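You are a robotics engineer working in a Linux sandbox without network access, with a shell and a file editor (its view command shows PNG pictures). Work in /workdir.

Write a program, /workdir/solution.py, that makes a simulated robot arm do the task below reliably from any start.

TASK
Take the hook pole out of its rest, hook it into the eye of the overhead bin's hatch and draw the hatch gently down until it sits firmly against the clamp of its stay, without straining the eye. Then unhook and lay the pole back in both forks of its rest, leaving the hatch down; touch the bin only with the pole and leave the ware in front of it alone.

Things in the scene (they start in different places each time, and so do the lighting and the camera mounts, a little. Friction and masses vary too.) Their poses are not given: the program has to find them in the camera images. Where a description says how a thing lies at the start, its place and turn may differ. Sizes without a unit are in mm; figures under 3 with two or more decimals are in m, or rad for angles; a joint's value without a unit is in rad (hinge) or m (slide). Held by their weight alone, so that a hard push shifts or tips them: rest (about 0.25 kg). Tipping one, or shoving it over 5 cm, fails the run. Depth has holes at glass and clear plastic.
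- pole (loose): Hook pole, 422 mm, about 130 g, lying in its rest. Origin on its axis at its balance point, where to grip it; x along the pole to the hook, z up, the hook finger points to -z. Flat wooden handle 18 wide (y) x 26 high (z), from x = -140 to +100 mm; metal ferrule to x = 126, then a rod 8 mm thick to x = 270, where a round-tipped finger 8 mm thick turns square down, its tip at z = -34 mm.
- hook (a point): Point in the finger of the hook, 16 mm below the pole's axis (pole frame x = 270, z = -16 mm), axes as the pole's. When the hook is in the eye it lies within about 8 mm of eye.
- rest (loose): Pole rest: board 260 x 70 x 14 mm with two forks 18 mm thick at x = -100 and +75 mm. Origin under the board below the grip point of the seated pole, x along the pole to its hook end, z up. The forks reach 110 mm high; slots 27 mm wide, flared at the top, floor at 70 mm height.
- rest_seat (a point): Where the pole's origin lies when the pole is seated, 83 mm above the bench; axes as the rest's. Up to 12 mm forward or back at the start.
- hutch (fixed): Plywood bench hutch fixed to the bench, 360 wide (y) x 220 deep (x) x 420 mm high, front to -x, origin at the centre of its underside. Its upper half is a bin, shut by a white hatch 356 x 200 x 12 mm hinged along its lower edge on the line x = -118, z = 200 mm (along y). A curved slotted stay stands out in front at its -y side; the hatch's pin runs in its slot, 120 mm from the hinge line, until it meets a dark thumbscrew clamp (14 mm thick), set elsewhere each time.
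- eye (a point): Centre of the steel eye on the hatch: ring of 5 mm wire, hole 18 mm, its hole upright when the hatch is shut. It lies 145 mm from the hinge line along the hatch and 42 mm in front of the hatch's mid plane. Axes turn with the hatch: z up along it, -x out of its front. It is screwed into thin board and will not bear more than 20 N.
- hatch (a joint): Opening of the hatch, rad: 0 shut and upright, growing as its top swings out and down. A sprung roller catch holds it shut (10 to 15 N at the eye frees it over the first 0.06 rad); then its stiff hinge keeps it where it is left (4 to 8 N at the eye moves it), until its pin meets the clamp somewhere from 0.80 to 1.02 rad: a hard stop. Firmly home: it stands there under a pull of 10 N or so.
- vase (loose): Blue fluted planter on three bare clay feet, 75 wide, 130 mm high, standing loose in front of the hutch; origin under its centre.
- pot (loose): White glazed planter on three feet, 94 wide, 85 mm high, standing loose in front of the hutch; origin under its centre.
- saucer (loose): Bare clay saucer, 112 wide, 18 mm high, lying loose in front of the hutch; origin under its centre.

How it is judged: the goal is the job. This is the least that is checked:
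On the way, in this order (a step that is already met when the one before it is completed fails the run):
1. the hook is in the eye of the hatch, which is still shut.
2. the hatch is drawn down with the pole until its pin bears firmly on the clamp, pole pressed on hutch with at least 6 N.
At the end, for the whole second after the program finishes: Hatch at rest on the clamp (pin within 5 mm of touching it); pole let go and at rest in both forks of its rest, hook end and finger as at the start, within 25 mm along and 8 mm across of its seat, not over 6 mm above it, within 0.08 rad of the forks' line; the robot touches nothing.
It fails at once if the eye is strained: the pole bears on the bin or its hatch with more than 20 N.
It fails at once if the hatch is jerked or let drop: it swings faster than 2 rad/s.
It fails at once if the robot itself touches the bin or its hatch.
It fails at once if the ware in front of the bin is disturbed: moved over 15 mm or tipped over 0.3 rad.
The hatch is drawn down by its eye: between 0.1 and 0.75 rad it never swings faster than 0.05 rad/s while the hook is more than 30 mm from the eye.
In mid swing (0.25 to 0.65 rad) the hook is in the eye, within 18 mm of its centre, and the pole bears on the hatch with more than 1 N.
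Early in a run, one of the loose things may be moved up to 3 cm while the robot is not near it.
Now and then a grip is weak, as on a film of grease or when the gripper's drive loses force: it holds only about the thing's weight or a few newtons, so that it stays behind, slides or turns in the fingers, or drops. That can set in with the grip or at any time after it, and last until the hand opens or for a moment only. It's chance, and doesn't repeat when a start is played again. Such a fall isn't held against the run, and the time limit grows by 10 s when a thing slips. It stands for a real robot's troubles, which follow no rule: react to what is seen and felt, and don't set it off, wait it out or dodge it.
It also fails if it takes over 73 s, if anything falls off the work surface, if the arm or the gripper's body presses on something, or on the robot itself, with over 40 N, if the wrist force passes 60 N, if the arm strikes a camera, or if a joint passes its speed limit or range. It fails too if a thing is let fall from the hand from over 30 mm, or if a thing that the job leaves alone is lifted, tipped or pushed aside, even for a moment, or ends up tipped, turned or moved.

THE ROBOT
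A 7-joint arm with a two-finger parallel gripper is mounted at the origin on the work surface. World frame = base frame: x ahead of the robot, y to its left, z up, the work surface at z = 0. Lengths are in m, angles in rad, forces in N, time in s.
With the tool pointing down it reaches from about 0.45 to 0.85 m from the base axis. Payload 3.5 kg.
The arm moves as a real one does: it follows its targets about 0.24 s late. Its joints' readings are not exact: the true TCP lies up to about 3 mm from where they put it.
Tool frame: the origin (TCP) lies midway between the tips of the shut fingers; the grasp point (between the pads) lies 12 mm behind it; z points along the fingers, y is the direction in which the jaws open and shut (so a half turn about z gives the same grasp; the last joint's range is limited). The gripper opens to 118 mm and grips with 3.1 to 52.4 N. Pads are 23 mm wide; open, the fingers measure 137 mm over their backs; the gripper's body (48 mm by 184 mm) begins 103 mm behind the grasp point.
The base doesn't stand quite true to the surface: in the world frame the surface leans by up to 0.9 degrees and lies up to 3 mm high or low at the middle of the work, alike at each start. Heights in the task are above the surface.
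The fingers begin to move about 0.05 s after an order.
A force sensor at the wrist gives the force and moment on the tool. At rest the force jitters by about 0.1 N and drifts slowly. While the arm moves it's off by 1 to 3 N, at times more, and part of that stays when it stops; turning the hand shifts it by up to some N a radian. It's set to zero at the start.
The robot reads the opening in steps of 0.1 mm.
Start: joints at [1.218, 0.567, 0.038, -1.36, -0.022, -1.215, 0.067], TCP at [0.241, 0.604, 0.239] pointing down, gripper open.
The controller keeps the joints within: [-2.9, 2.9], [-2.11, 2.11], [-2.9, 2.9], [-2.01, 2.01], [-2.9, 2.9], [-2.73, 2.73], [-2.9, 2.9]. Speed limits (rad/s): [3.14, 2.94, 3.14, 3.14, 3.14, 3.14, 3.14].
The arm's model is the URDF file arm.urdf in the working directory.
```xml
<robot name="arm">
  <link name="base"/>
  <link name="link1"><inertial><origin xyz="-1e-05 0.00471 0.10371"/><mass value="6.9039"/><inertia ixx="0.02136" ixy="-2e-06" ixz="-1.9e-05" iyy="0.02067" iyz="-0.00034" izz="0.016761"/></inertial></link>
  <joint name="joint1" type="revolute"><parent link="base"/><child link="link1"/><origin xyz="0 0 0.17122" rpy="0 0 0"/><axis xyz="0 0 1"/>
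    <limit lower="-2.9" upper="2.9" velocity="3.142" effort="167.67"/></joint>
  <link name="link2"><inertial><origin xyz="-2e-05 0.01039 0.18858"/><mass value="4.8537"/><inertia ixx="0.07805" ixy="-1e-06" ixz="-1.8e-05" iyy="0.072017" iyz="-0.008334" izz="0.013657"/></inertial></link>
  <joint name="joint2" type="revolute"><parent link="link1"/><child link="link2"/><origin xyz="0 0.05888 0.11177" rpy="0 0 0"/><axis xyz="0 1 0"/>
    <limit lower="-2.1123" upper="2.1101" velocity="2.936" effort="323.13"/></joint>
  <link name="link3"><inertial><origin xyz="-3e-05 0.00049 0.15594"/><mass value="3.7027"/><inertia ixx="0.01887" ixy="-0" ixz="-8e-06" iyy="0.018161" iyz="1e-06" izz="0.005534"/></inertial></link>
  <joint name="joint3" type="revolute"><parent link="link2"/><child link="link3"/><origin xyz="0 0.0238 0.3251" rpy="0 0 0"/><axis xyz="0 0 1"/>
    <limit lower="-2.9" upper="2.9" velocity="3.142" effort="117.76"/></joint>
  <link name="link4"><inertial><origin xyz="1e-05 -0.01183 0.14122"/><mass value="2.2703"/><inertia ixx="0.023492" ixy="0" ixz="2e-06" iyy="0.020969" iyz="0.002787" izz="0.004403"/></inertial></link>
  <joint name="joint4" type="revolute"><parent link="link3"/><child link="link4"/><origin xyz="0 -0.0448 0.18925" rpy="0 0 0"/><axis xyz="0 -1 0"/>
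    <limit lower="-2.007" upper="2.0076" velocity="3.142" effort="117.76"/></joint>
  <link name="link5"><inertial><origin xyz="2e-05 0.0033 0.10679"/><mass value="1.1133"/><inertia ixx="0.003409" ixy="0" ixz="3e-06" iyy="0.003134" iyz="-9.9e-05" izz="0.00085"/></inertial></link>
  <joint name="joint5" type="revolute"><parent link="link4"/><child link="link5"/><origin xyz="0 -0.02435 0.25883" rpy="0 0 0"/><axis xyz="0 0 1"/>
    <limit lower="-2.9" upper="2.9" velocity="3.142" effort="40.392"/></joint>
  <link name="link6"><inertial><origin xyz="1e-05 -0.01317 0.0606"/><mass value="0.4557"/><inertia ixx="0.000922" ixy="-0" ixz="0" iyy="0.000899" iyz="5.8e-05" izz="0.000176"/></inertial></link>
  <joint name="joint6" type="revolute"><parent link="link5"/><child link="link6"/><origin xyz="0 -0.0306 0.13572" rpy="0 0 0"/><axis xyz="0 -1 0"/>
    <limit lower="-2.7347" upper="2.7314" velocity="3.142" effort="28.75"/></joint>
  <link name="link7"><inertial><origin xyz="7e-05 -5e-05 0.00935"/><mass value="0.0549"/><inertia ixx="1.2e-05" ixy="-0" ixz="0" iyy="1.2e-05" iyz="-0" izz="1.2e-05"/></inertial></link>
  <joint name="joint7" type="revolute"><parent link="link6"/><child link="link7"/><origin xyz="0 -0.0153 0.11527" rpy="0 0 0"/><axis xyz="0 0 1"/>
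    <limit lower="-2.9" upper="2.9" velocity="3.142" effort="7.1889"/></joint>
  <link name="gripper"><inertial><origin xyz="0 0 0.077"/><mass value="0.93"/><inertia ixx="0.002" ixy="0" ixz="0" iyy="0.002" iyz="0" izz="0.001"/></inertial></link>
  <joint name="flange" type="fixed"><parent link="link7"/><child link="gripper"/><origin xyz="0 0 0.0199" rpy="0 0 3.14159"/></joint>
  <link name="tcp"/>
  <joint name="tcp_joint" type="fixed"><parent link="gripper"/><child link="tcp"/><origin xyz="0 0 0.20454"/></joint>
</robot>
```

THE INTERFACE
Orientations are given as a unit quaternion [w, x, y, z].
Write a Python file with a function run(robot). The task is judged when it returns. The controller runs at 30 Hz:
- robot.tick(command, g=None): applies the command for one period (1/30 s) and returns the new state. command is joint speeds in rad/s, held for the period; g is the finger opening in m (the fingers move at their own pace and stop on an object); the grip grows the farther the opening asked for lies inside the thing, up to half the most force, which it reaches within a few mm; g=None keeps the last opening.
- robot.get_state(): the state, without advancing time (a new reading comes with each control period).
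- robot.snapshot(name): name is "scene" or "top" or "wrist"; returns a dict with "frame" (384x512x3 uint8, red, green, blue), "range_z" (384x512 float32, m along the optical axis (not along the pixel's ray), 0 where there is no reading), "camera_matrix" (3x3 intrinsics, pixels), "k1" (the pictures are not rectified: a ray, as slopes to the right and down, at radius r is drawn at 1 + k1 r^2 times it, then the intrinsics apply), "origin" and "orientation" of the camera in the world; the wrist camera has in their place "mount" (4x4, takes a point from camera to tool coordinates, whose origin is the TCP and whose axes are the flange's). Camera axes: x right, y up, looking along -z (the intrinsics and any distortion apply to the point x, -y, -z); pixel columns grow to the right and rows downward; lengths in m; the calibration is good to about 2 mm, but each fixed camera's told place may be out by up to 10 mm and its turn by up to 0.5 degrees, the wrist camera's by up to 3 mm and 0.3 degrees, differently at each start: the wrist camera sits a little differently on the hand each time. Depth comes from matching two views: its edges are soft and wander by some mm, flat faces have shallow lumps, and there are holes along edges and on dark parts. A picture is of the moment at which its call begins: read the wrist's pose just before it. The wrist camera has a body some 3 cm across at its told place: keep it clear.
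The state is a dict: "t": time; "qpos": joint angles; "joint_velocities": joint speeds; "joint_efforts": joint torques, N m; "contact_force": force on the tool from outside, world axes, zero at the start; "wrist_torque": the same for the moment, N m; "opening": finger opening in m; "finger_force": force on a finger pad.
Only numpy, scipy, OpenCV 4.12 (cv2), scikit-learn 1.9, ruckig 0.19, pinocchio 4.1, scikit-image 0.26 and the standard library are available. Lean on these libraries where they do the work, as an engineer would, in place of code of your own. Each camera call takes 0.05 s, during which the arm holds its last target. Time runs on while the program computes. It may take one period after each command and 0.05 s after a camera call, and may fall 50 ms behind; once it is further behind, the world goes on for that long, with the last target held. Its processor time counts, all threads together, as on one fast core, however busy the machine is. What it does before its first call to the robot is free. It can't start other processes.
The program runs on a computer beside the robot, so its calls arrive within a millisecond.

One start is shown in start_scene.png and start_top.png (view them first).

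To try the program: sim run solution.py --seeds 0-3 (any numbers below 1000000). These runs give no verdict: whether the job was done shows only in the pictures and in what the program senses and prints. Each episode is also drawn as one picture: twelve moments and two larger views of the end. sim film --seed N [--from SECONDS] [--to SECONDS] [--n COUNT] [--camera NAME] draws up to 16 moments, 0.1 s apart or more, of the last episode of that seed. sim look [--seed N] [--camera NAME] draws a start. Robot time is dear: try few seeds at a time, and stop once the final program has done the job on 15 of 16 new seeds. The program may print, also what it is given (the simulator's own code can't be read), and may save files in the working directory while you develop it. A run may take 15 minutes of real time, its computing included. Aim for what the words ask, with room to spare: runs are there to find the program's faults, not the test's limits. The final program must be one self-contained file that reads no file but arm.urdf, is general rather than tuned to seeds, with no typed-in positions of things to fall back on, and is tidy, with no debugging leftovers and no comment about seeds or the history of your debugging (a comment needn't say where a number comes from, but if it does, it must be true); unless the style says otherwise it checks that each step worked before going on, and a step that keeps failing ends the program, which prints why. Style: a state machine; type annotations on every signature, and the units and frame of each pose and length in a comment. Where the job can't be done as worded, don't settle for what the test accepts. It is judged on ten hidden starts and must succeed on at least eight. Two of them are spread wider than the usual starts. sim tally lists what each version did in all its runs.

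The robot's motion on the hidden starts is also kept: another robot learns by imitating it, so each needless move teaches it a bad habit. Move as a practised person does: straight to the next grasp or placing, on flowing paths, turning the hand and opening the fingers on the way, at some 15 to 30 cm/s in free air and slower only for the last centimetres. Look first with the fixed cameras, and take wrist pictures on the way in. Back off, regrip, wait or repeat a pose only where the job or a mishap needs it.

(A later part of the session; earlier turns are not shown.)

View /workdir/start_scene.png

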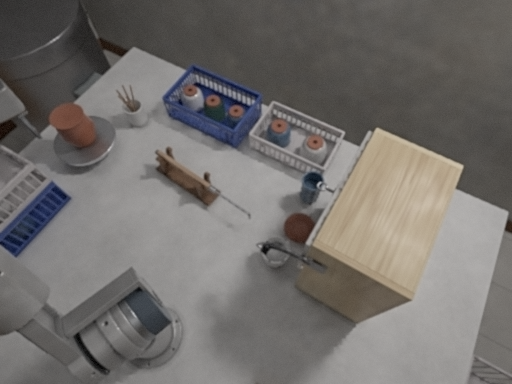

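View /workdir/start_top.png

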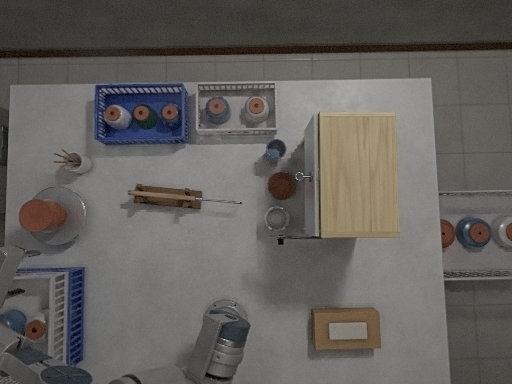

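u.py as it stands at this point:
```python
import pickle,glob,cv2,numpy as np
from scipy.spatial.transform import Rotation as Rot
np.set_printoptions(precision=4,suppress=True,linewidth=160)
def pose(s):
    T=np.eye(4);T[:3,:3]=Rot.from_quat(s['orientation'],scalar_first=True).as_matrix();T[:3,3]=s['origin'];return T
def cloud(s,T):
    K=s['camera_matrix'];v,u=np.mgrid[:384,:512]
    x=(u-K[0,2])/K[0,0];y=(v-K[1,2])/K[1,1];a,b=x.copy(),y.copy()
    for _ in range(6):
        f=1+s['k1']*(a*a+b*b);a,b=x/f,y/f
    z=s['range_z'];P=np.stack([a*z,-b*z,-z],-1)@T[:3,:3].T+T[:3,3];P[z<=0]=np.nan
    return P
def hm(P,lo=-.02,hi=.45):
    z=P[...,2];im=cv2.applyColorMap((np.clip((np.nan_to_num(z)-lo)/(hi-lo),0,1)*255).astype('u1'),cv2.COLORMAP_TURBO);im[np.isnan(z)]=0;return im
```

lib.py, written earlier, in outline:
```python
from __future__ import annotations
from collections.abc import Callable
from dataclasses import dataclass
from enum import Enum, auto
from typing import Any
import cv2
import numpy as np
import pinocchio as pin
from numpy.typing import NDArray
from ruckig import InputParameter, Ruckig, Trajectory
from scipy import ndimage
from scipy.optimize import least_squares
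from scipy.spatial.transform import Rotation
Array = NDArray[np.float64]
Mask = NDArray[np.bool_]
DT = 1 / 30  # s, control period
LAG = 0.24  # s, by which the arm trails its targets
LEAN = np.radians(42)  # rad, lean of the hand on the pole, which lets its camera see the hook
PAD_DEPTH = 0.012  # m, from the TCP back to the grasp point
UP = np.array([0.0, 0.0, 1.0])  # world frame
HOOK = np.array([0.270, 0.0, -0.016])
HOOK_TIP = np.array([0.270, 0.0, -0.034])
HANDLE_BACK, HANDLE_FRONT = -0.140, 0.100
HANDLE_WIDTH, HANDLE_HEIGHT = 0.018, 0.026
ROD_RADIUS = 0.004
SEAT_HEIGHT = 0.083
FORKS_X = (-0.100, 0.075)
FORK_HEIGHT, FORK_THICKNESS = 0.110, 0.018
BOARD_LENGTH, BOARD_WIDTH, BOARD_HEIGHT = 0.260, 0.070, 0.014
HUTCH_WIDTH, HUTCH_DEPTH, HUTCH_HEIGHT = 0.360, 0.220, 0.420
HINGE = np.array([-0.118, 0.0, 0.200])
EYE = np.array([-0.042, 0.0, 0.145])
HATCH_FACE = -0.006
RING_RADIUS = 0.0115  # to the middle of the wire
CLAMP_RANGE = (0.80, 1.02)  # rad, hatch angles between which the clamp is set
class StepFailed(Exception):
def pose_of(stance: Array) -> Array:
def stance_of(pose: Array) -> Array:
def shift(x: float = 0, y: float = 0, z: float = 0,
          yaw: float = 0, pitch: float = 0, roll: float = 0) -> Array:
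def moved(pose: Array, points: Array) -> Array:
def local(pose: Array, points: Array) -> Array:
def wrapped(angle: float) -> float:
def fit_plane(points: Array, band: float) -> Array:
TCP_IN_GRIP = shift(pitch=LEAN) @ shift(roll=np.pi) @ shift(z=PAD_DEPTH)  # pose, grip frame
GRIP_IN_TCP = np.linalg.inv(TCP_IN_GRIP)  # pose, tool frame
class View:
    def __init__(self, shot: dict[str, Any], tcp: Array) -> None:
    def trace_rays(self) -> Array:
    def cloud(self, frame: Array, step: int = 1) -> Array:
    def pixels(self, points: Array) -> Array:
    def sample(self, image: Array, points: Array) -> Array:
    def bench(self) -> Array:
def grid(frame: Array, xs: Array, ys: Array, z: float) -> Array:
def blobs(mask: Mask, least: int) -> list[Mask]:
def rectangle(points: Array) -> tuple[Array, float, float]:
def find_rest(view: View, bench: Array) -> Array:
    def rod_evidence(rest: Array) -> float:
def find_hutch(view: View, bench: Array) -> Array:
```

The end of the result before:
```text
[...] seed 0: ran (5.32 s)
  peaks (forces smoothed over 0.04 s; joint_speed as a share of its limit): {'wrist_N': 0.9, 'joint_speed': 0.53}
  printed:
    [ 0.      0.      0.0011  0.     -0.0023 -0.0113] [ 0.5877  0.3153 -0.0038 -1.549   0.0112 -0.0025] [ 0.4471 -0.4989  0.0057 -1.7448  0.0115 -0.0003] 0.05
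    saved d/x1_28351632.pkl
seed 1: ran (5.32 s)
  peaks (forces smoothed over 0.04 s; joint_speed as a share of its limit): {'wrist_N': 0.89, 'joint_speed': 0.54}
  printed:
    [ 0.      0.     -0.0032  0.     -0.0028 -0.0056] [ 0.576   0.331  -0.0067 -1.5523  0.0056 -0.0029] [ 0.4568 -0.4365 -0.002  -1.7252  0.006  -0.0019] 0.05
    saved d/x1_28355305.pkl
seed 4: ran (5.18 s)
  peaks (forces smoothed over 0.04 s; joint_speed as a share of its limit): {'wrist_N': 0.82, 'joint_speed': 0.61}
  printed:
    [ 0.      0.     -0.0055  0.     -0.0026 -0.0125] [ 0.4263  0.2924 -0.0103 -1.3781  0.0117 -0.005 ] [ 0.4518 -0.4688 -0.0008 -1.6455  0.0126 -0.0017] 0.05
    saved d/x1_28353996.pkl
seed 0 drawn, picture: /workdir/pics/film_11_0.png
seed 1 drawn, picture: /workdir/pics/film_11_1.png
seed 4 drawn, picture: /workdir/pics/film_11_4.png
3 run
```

```bash
cd /workdir; cat > t3.py <<'E'
from u import *
from lib import *
K=Kinematics()
rows=[]
for f in sorted(glob.glob('d/x1*')):
    L,S=pickle.load(open(f,'rb'))
    r=[];h=[]
    for n,st,x in S:
        if n!='wrist':continue
        v=View(x,K.tcp(st['qpos']));r.append(x['frame'][...,::-1]);h.append(hm(v.cloud(np.eye(4)),-.02,.14));print(st['t'],stance_of(v.grip),stance_of(v.bench()))
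    rows+=[np.hstack([r[i] for i in (0,1,2,4)])]
rows.append(np.hstack([h[i] for i in (0,1,2,4)]))
cv2.imwrite('m.png',np.vstack(rows))
t=np.array([l[2]['t'] for l in L]);q=np.array([l[2]['qpos'] for l in L]);c=S[0][1]['qpos']+np.cumsum([l[0] for l in L],0)/30
for i in range(0,len(L),3):print(round(t[i],3),c[i,[0,1,6]],q[i,[0,1,6]],L[i][2]['contact_force'],L[i][2]['opening'])
print(c[-1]-q[-1])
E
python3 t3.py
```

View /workdir/m.png

```text
1.85 [ 0.4802  0.4271  0.2021 -0.7192 -0.2375 -0.0014] [ 0.      0.     -0.0018  0.     -0.0065 -0.0131]
2.2 [ 0.5418  0.3833  0.1922 -1.1801 -0.1052  0.0023] [ 0.      0.     -0.0019  0.     -0.0066 -0.0124]
2.5833 [ 0.5815  0.3514  0.1805 -1.4871 -0.0209  0.0048] [ 0.      0.     -0.0019  0.     -0.007  -0.0116]
3.1667 [ 0.5879  0.3215  0.129  -1.548  -0.0009  0.0009] [ 0.      0.     -0.0018  0.     -0.0069 -0.0114]
3.9167 [ 0.5882  0.3166  0.1199 -1.5487 -0.0009  0.001 ] [ 0.      0.     -0.0018  0.     -0.0069 -0.0112]
1.6833 [ 0.3552  0.4226  0.2005 -0.4627 -0.2809 -0.0033] [ 0.      0.     -0.0018  0.     -0.0083 -0.0168]
2.0667 [ 0.3913  0.3695  0.1866 -0.964  -0.1269 -0.0004] [ 0.      0.     -0.0015  0.     -0.0094 -0.0152]
2.45 [ 0.4157  0.3311  0.1738 -1.2994 -0.0283  0.0023] [ 0.      0.     -0.0015  0.     -0.0101 -0.0131]
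3.0333 [ 0.426   0.2986  0.122  -1.3772 -0.0005  0.0007] [ 0.      0.     -0.0015  0.     -0.0095 -0.0128]
3.7833 [ 0.4267  0.2939  0.1132 -1.3779 -0.0011  0.001 ] [ 0.      0.     -0.0015  0.     -0.0094 -0.0128]
1.85 [ 0.4719  0.4379  0.2003 -0.7191 -0.2379 -0.0015] [ 0.      0.     -0.      0.     -0.0083 -0.015 ]
2.2 [ 0.5314  0.3968  0.1898 -1.1807 -0.106   0.0023] [ 0.      0.     -0.0001  0.     -0.0091 -0.0131]
2.5833 [ 0.5701  0.3664  0.1778 -1.4897 -0.0213  0.0049] [ 0.      0.     -0.0003  0.     -0.0095 -0.0114]
3.1667 [ 0.5763  0.3367  0.1261 -1.5514 -0.001   0.0009] [ 0.      0.     -0.0005  0.     -0.009  -0.011 ]
3.9167 [ 0.5765  0.3318  0.117  -1.5521 -0.0009  0.0011] [ 0.      0.     -0.0005  0.     -0.009  -0.0111]
0.083 [1.2178 0.5674 0.0671] [1.2178 0.5674 0.067 ] [-0.1398  0.1647 -0.1147] 0.117936
0.183 [1.2168 0.5661 0.0723] [1.2178 0.5674 0.067 ] [0.091  0.0847 0.0846] 0.106992
0.283 [1.213  0.5604 0.095 ] [1.2178 0.5671 0.0677] [0.2604 0.0836 0.055 ] 0.085248
0.383 [1.206  0.5494 0.1412] [1.2178 0.5646 0.0777] [0.0151 0.274  0.1846] 0.064944
0.483 [1.1977 0.5343 0.2131] [1.2154 0.5587 0.1021] [-0.1671  1.0065  0.2657] 0.060624000000000004
0.583 [1.1906 0.517  0.3146] [1.2093 0.5489 0.1459] [-0.0108  1.4281  0.2779] 0.060048000000000004
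0.683 [1.1881 0.5011 0.4453] [1.2022 0.5355 0.2141] [-0.1008  0.9054 -0.6329] 0.060048000000000004
0.783 [1.1922 0.4911 0.5945] [1.1963 0.52   0.3091] [-0.5799  0.4907 -0.7158] 0.060048000000000004
0.883 [1.2023 0.4888 0.7556] [1.194  0.5055 0.4287] [-0.5955  0.1682 -0.1036] 0.060048000000000004
0.983 [1.2168 0.4951 0.9256] [1.194  0.4954 0.5678] [-0.0028 -0.202  -0.0033] 0.060048000000000004
1.083 [1.2329 0.5105 1.0995] [1.1986 0.4919 0.7214] [-0.983   0.0083  0.4983] 0.060048000000000004
1.183 [1.2474 0.5349 1.2706] [1.2098 0.4924 0.885 ] [-1.5147 -0.2285 -0.1593] 0.060048000000000004
1.283 [1.257  0.5678 1.4327] [1.2236 0.502  1.0532] [-0.2892  0.4232  0.5807] 0.060048000000000004
1.383 [1.259  0.6084 1.581 ] [1.2366 0.5235 1.22  ] [0.2294 0.6333 0.9053] 0.060048000000000004
1.483 [1.2517 0.6557 1.7132] [1.2458 0.5538 1.38  ] [-0.4175  0.0637  0.0784] 0.060048000000000004
1.583 [1.2342 0.709  1.8294] [1.2486 0.5918 1.5288] [-1.0557  0.9147 -1.0053] 0.060048000000000004
1.683 [1.2065 0.7675 1.9308] [1.2473 0.6367 1.6637] [-1.5145  0.3675 -0.1559] 0.060048000000000004
1.783 [1.1687 0.8308 2.0199] [1.235  0.6877 1.7841] [-1.8915  0.9983  0.2768] 0.060048000000000004
1.933 [1.1217 0.8985 2.0988] [1.1952 0.7744 1.938 ] [ 0.8746  1.0495 -0.1876] 0.060048000000000004
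2.033 [1.07   0.9657 2.1654] [1.1637 0.8286 2.014 ] [-0.8666  1.0961 -0.599 ] 0.060048000000000004
2.133 [1.0225 1.0238 2.216 ] [1.1276 0.8813 2.0813] [-2.1745  2.0957 -0.2661] 0.060048000000000004
2.283 [0.9847 1.0688 2.2518] [1.0624 0.9677 2.1682] [0.6216 1.287  0.6692] 0.060048000000000004
2.383 [0.9592 1.099  2.2748] [1.0256 1.0141 2.2084] [-0.1236  1.1684 -0.3981] 0.060048000000000004
2.483 [0.9474 1.1133 2.2874] [0.9963 1.0492 2.2392] [-0.1209  1.2443 -0.5326] 0.060048000000000004
2.583 [0.945  1.1174 2.2943] [0.9732 1.0768 2.262 ] [-0.1045  1.6353  0.048 ] 0.060048000000000004
2.733 [0.9439 1.1207 2.3008] [0.9542 1.1013 2.2831] [-0.8346  0.8058 -0.0039] 0.060048000000000004
2.833 [0.9425 1.125  2.307 ] [0.9492 1.1096 2.2915] [-0.6979  1.4313  0.7848] 0.060048000000000004
2.933 [0.9412 1.1291 2.3117] [0.9466 1.1153 2.2986] [-1.0384  1.0677  0.613 ] 0.060048000000000004
3.033 [0.9404 1.1314 2.314 ] [0.9443 1.121  2.3046] [-0.0238  0.9594 -0.4479] 0.060048000000000004
3.133 [0.9402 1.132  2.3145] [0.9425 1.1259 2.3092] [-1.1298  0.841  -0.0428] 0.060048000000000004
3.283 [0.9402 1.132  2.3146] [0.9409 1.1296 2.3128] [-0.4198  1.0664 -0.6212] 0.060048000000000004
3.383 [0.9402 1.132  2.3146] [0.9406 1.1303 2.3138] [-0.6911  0.7841 -0.4832] 0.060048000000000004
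3.483 [0.9402 1.132  2.3146] [0.9404 1.1305 2.3143] [-0.5119  1.2157 -0.1518] 0.060048000000000004
3.583 [0.9402 1.132  2.3146] [0.9404 1.1307 2.3144] [-0.7558  1.1413 -0.5666] 0.060048000000000004
3.683 [0.9402 1.132  2.3146] [0.9403 1.1309 2.3145] [-0.3832  1.1467 -0.3087] 0.060048000000000004
3.783 [0.9402 1.132  2.3146] [0.9403 1.131  2.3145] [-0.6373  1.1871 -0.3837] 0.060048000000000004
3.883 [0.9402 1.132  2.3146] [0.9402 1.131  2.3145] [-0.2612  1.2337 -0.3675] 0.060048000000000004
[-0.      0.0009  0.0001 -0.0006  0.0001  0.     -0.    ]
```

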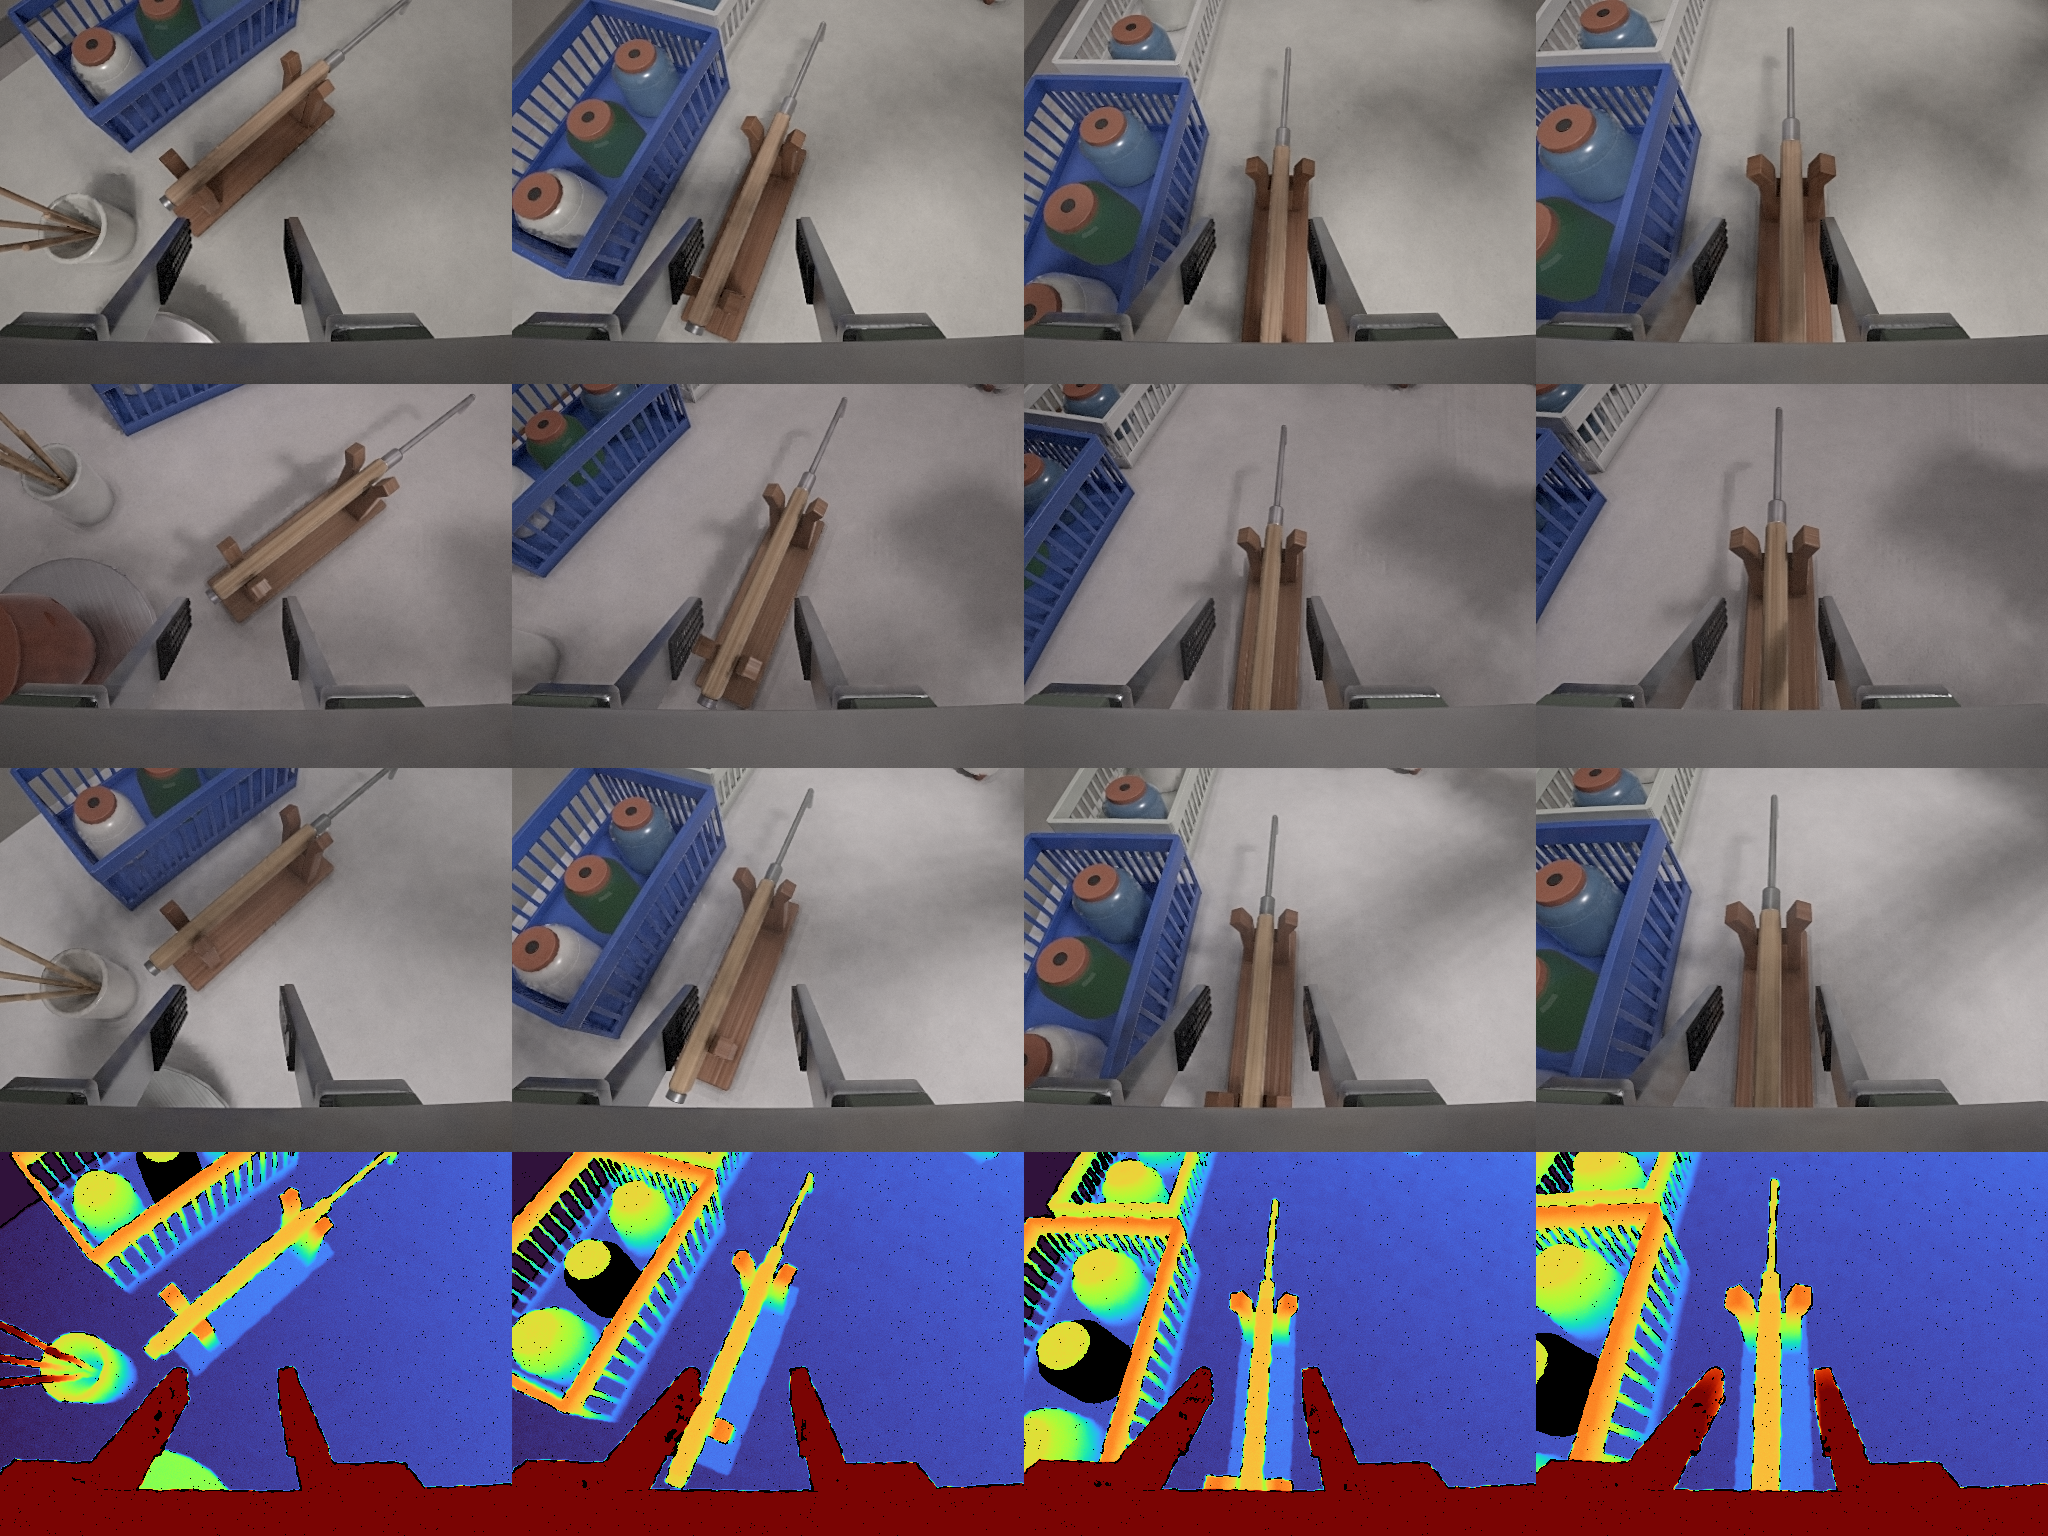

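```bash
cd /workdir; cat > src/c_fit.py <<'E'

def fit_line(x: Array, y: Array) -> tuple[float, float]:
    """Slope and intercept of a line through most of the points (m)."""
    dx, dy, x0, y0 = cv2.fitLine(np.c_[x, y].astype(np.float32) * 1000, cv2.DIST_HUBER,
                                 3.0, 0.01, 0.001).ravel()
    return float(dy / dx), float(y0 - x0 * dy / dx) / 1000


def best_strip(x: Array, y: Array, slopes: Array, width: float) -> tuple[float, float]:
    """Slope and intercept of the strip of this width (m) that holds most of the points (m)."""
    bins = np.arange(-0.15, 0.15, width / 5)
    votes = np.array([np.histogram(y - slope * x, bins)[0] for slope in slopes], dtype=float)
    row, column = np.unravel_index(ndimage.gaussian_filter1d(votes, 2).argmax(), votes.shape)
    return slopes[row], bins[column] + width / 10


def wood_threshold(view: View) -> float:
    """Warmth above which a pixel is wood, whatever the light."""
    return float(np.percentile(view.warmth[::8, ::8], 45)) + 0.09


def refine_pole(view: View, guess: Array, clear_from: float) -> Array | None:
    """Pose of the pole, given one that is right but for a few mm and its place along its axis.

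    clear_from: m along the guess, from which on nothing but the forks is beside the handle.
    """
    points = view.cloud(guess).reshape(-1, 3)
    near = (np.abs(points[:, 1]) < 0.03) & (np.abs(points[:, 2]) < 0.04) & (points[:, 0] > clear_from)
    wood = view.warmth.ravel()[near] > wood_threshold(view)
    points, pole = moved(guess, points[near]), guess
    for _ in range(3):
        x, y, z = local(pole, points).T
        top = wood & (np.abs(y) < 0.005) & (np.abs(z - HANDLE_HEIGHT / 2) < 0.008)
        if np.count_nonzero(top) < 60:
            return None
        xs = np.arange(clear_from, 0.30, 0.0005)
        warmth = view.sample(view.warmth, grid(pole, xs, np.linspace(-0.003, 0.003, 5),
                                               HANDLE_HEIGHT / 2)).mean(axis=1)
        fall = -np.nan_to_num(ndimage.gaussian_filter1d(warmth, 3, order=1))
        front = xs[np.argmax(fall * (np.abs(xs - np.percentile(x[top], 99)) < 0.012))]
        x = x - front + HANDLE_FRONT
        top &= x < HANDLE_FRONT - 0.005
        handle = wood & (np.abs(y) < 0.014) & (np.abs(z - HANDLE_HEIGHT / 2) < 0.005) & (x < 0.05)
        rod = (x > 0.135) & (x < 0.255) & (np.hypot(y, z) < 0.012)
        if np.count_nonzero(rod) < 20:
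            return None
        yaw, aside = np.polyfit(x[handle | rod], y[handle | rod], 1)
        crest = z - np.where(rod, ROD_RADIUS, HANDLE_HEIGHT / 2)
        middle = top | (rod & (np.abs(y - yaw * x - aside) < ROD_RADIUS / 2))
        pitch, above = fit_line(x[middle], crest[middle])
        pole = pole @ shift(front - HANDLE_FRONT, aside, above, yaw, pitch)
    return pole


def locate_seated_pole(view: View, rest: Array) -> Array | None:
    """Pose of the pole in its rest, from the wrist camera; rest: a pose good to some cm."""
    seat = on_bench(view.bench(), rest) @ shift(z=SEAT_HEIGHT)
    x, y, z = view.cloud(seat, 2).reshape(-1, 3).T
    level = (np.abs(z - 0.007) < 0.011) & (np.abs(x - 0.06) < 0.24) & (np.abs(y) < 0.1)
    wood = view.warmth[::2, ::2].ravel() > wood_threshold(view)
    level &= wood | (np.abs(y) < 0.03)
    yaw, aside = best_strip(x[level], y[level], np.arange(-0.3, 0.3, 0.015), HANDLE_WIDTH)
    return refine_pole(view, seat @ shift(y=aside, yaw=yaw), -0.07)


def locate_held_pole(view: View) -> Array | None:
    """Pose of the pole in the grip frame, from the wrist camera; None if it is not in the hand."""
    x, y, z = view.cloud(view.grip, 2).reshape(-1, 3).T
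    wood = view.warmth[::2, ::2].ravel() > wood_threshold(view)
    top = wood & (np.abs(y) < 0.007) & (x > 0.015) & (np.hypot(x, z) < 0.2)
    if np.count_nonzero(top) < 20:
        return None
    slopes = np.tan(np.arange(-0.8, 0.8, 0.02))
    slope, crest = best_strip(x[top], z[top] - HANDLE_HEIGHT / 2, slopes, 0.006)
    if abs(crest) > 0.04:
        return None
    guess = view.grip @ shift(z=crest + HANDLE_HEIGHT / 2, pitch=np.arctan(slope))
    pole = refine_pole(view, guess @ shift(z=-HANDLE_HEIGHT / 2), 0.02)
    return None if pole is None else np.linalg.inv(view.grip) @ pole


def on_bench(bench: Array, pose: Array) -> Array:
    """The pose, stood upright on the bench."""
    x, y, _, yaw, _, _ = stance_of(np.linalg.inv(bench) @ pose)
    return bench @ shift(x, y, yaw=yaw)


def locate_rest(view: View, guess: Array) -> Array | None:
    """Pose of the rest, from the wrist camera; guess: a pose good to some cm."""
    guess = on_bench(view.bench(), guess)
    x, y, z = view.cloud(guess)[view.warmth > wood_threshold(view)].T
    near = (np.abs(x) < 0.17) & (np.abs(y) < 0.08)
    x, y, z = x[near], y[near], z[near]
    board = np.abs(z - BOARD_HEIGHT) < 0.004
    middles = []
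    for along in np.arange(-0.12, 0.12, 0.008):
        across = y[board & (np.abs(x - along) < 0.004)]
        if len(across) > 20:
            right, left = np.percentile(across, [1, 99])
            if abs(left - right - BOARD_WIDTH + 0.002) < 0.005:
                middles.append((along, (left + right) / 2))
    if len(middles) < 6:
        return None
    yaw, aside = fit_line(*np.transpose(middles))
    beside = np.abs(y - yaw * x - aside)
    prongs = (np.abs(z - FORK_HEIGHT + 0.003) < 0.005) & (beside > 0.016) & (beside < 0.045) & (x > 0)
    if np.count_nonzero(prongs) < 30:
        return None
    along = np.mean(np.percentile((x + yaw * y)[prongs], [5, 95])) - FORKS_X[1]
    return guess @ shift(y=aside, yaw=yaw) @ shift(x=along)

E
cat src/a_head.py src/b_view.py src/c_fit.py src/d_arm.py > lib.py
cat > t4.py <<'E'
from u import *
from lib import *
import time
K=Kinematics()
f_=lambda p: None if p is None else stance_of(p)
for f in sorted(glob.glob('d/x1*')):
    L,S=pickle.load(open(f,'rb'))
    v=View(S[0][2],np.eye(4));rest=find_rest(v,v.bench());print(f_(rest))
    for n,st,x in S:
        if n!='wrist':continue
        t=time.process_time()
        v=View(x,K.tcp(st['qpos']));p=locate_seated_pole(v,rest);r=locate_rest(v,rest)
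        print(f_(p),f_(r),None if r is None else f_(np.linalg.inv(r)@p),round(time.process_time()-t,3),wood_threshold(v))
E
OMP_NUM_THREADS=1 python3 t4.py
```

```text
[ 0.5877  0.3153 -0.0038 -1.549   0.0112 -0.0025]
[ 0.573   0.317   0.0731 -1.5353  0.0088 -0.007 ] None None 0.064 0.11941176481544971
[ 0.5743  0.3175  0.073  -1.5373  0.0099 -0.0071] [ 0.5745  0.3267 -0.0097 -1.5449  0.0122 -0.007 ] [ 0.0102 -0.0011  0.0826  0.0076 -0.0023 -0.    ] 0.041 0.11793296054005623
[ 0.5758  0.319   0.0732 -1.5402  0.009  -0.0073] [ 0.5751  0.3278 -0.0097 -1.5323  0.0113 -0.0074] [ 0.0098 -0.0002  0.0827 -0.0079 -0.0023  0.    ] 0.042 0.11890173345804214
[ 0.5761  0.3189  0.0734 -1.5404  0.0096 -0.0072] [ 0.5752  0.3274 -0.0095 -1.5379  0.0111 -0.0073] [ 0.0094  0.      0.0828 -0.0025 -0.0016  0.    ] 0.039 0.11912621386349201
[ 0.576   0.3189  0.0735 -1.5412  0.0086 -0.0073] [ 0.5755  0.3274 -0.0094 -1.535   0.0109 -0.0073] [ 0.0094 -0.0004  0.0828 -0.0062 -0.0024  0.    ] 0.028 0.11923976629972458
[ 0.4263  0.2924 -0.0103 -1.3781  0.0117 -0.005 ]
[ 0.4254  0.3001  0.0723 -1.36    0.0117 -0.0117] [ 0.4259  0.2986 -0.0104 -1.3658  0.0148 -0.0116] [-0.0004 -0.0012  0.0827  0.0059 -0.003   0.    ] 0.039 0.11531645633280277
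[ 0.425   0.2999  0.0725 -1.3647  0.0109 -0.0123] [ 0.4253  0.2982 -0.0101 -1.369   0.013  -0.0123] [-0.0007 -0.0009  0.0826  0.0043 -0.002   0.    ] 0.044 0.11389078587293625
[ 0.4251  0.2997  0.0731 -1.3653  0.0085 -0.0125] [ 0.4245  0.2984 -0.0097 -1.3644  0.0108 -0.0126] [-0.0003 -0.0002  0.0828 -0.0009 -0.0023  0.    ] 0.047 0.11356902323663234
[ 0.4253  0.2998  0.0734 -1.3641  0.008  -0.0119] [ 0.425   0.2981 -0.0094 -1.3654  0.0106 -0.0119] [-0.0007 -0.0004  0.0828  0.0013 -0.0025 -0.    ] 0.049 0.1140549836307764
[ 0.4254  0.2993  0.0735 -1.3653  0.0081 -0.0118] [ 0.425   0.2983 -0.0093 -1.3695  0.0107 -0.0117] [-0.     -0.0004  0.0828  0.0042 -0.0026 -0.    ] 0.042 0.1140549836307764
[ 0.576   0.331  -0.0067 -1.5523  0.0056 -0.0029]
[ 0.5776  0.3373  0.0729 -1.5309  0.0124 -0.0089] None None 0.042 0.10432664785534143
[ 0.5793  0.3386  0.0729 -1.5361  0.0096 -0.0096] None None 0.038 0.10369863003492355
[ 0.5808  0.3385  0.0731 -1.5354  0.0088 -0.0099] [ 0.5812  0.3253 -0.0095 -1.5379  0.0111 -0.0098] [-0.0124 -0.0007  0.0828  0.0025 -0.0022  0.    ] 0.044 0.10424501463770866
[ 0.5813  0.3381  0.0734 -1.5369  0.0069 -0.0094] [ 0.5814  0.3246 -0.0094 -1.5351  0.0107 -0.0094] [-0.0126 -0.0004  0.0829 -0.0017 -0.0039 -0.    ] 0.046 0.10416430622339248
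[ 0.5813  0.338   0.0734 -1.5369  0.0083 -0.0094] [ 0.5813  0.3247 -0.0093 -1.534   0.0108 -0.0094] [-0.0124 -0.0002  0.0829 -0.0028 -0.0025  0.    ] 0.046 0.10408450677990913
```

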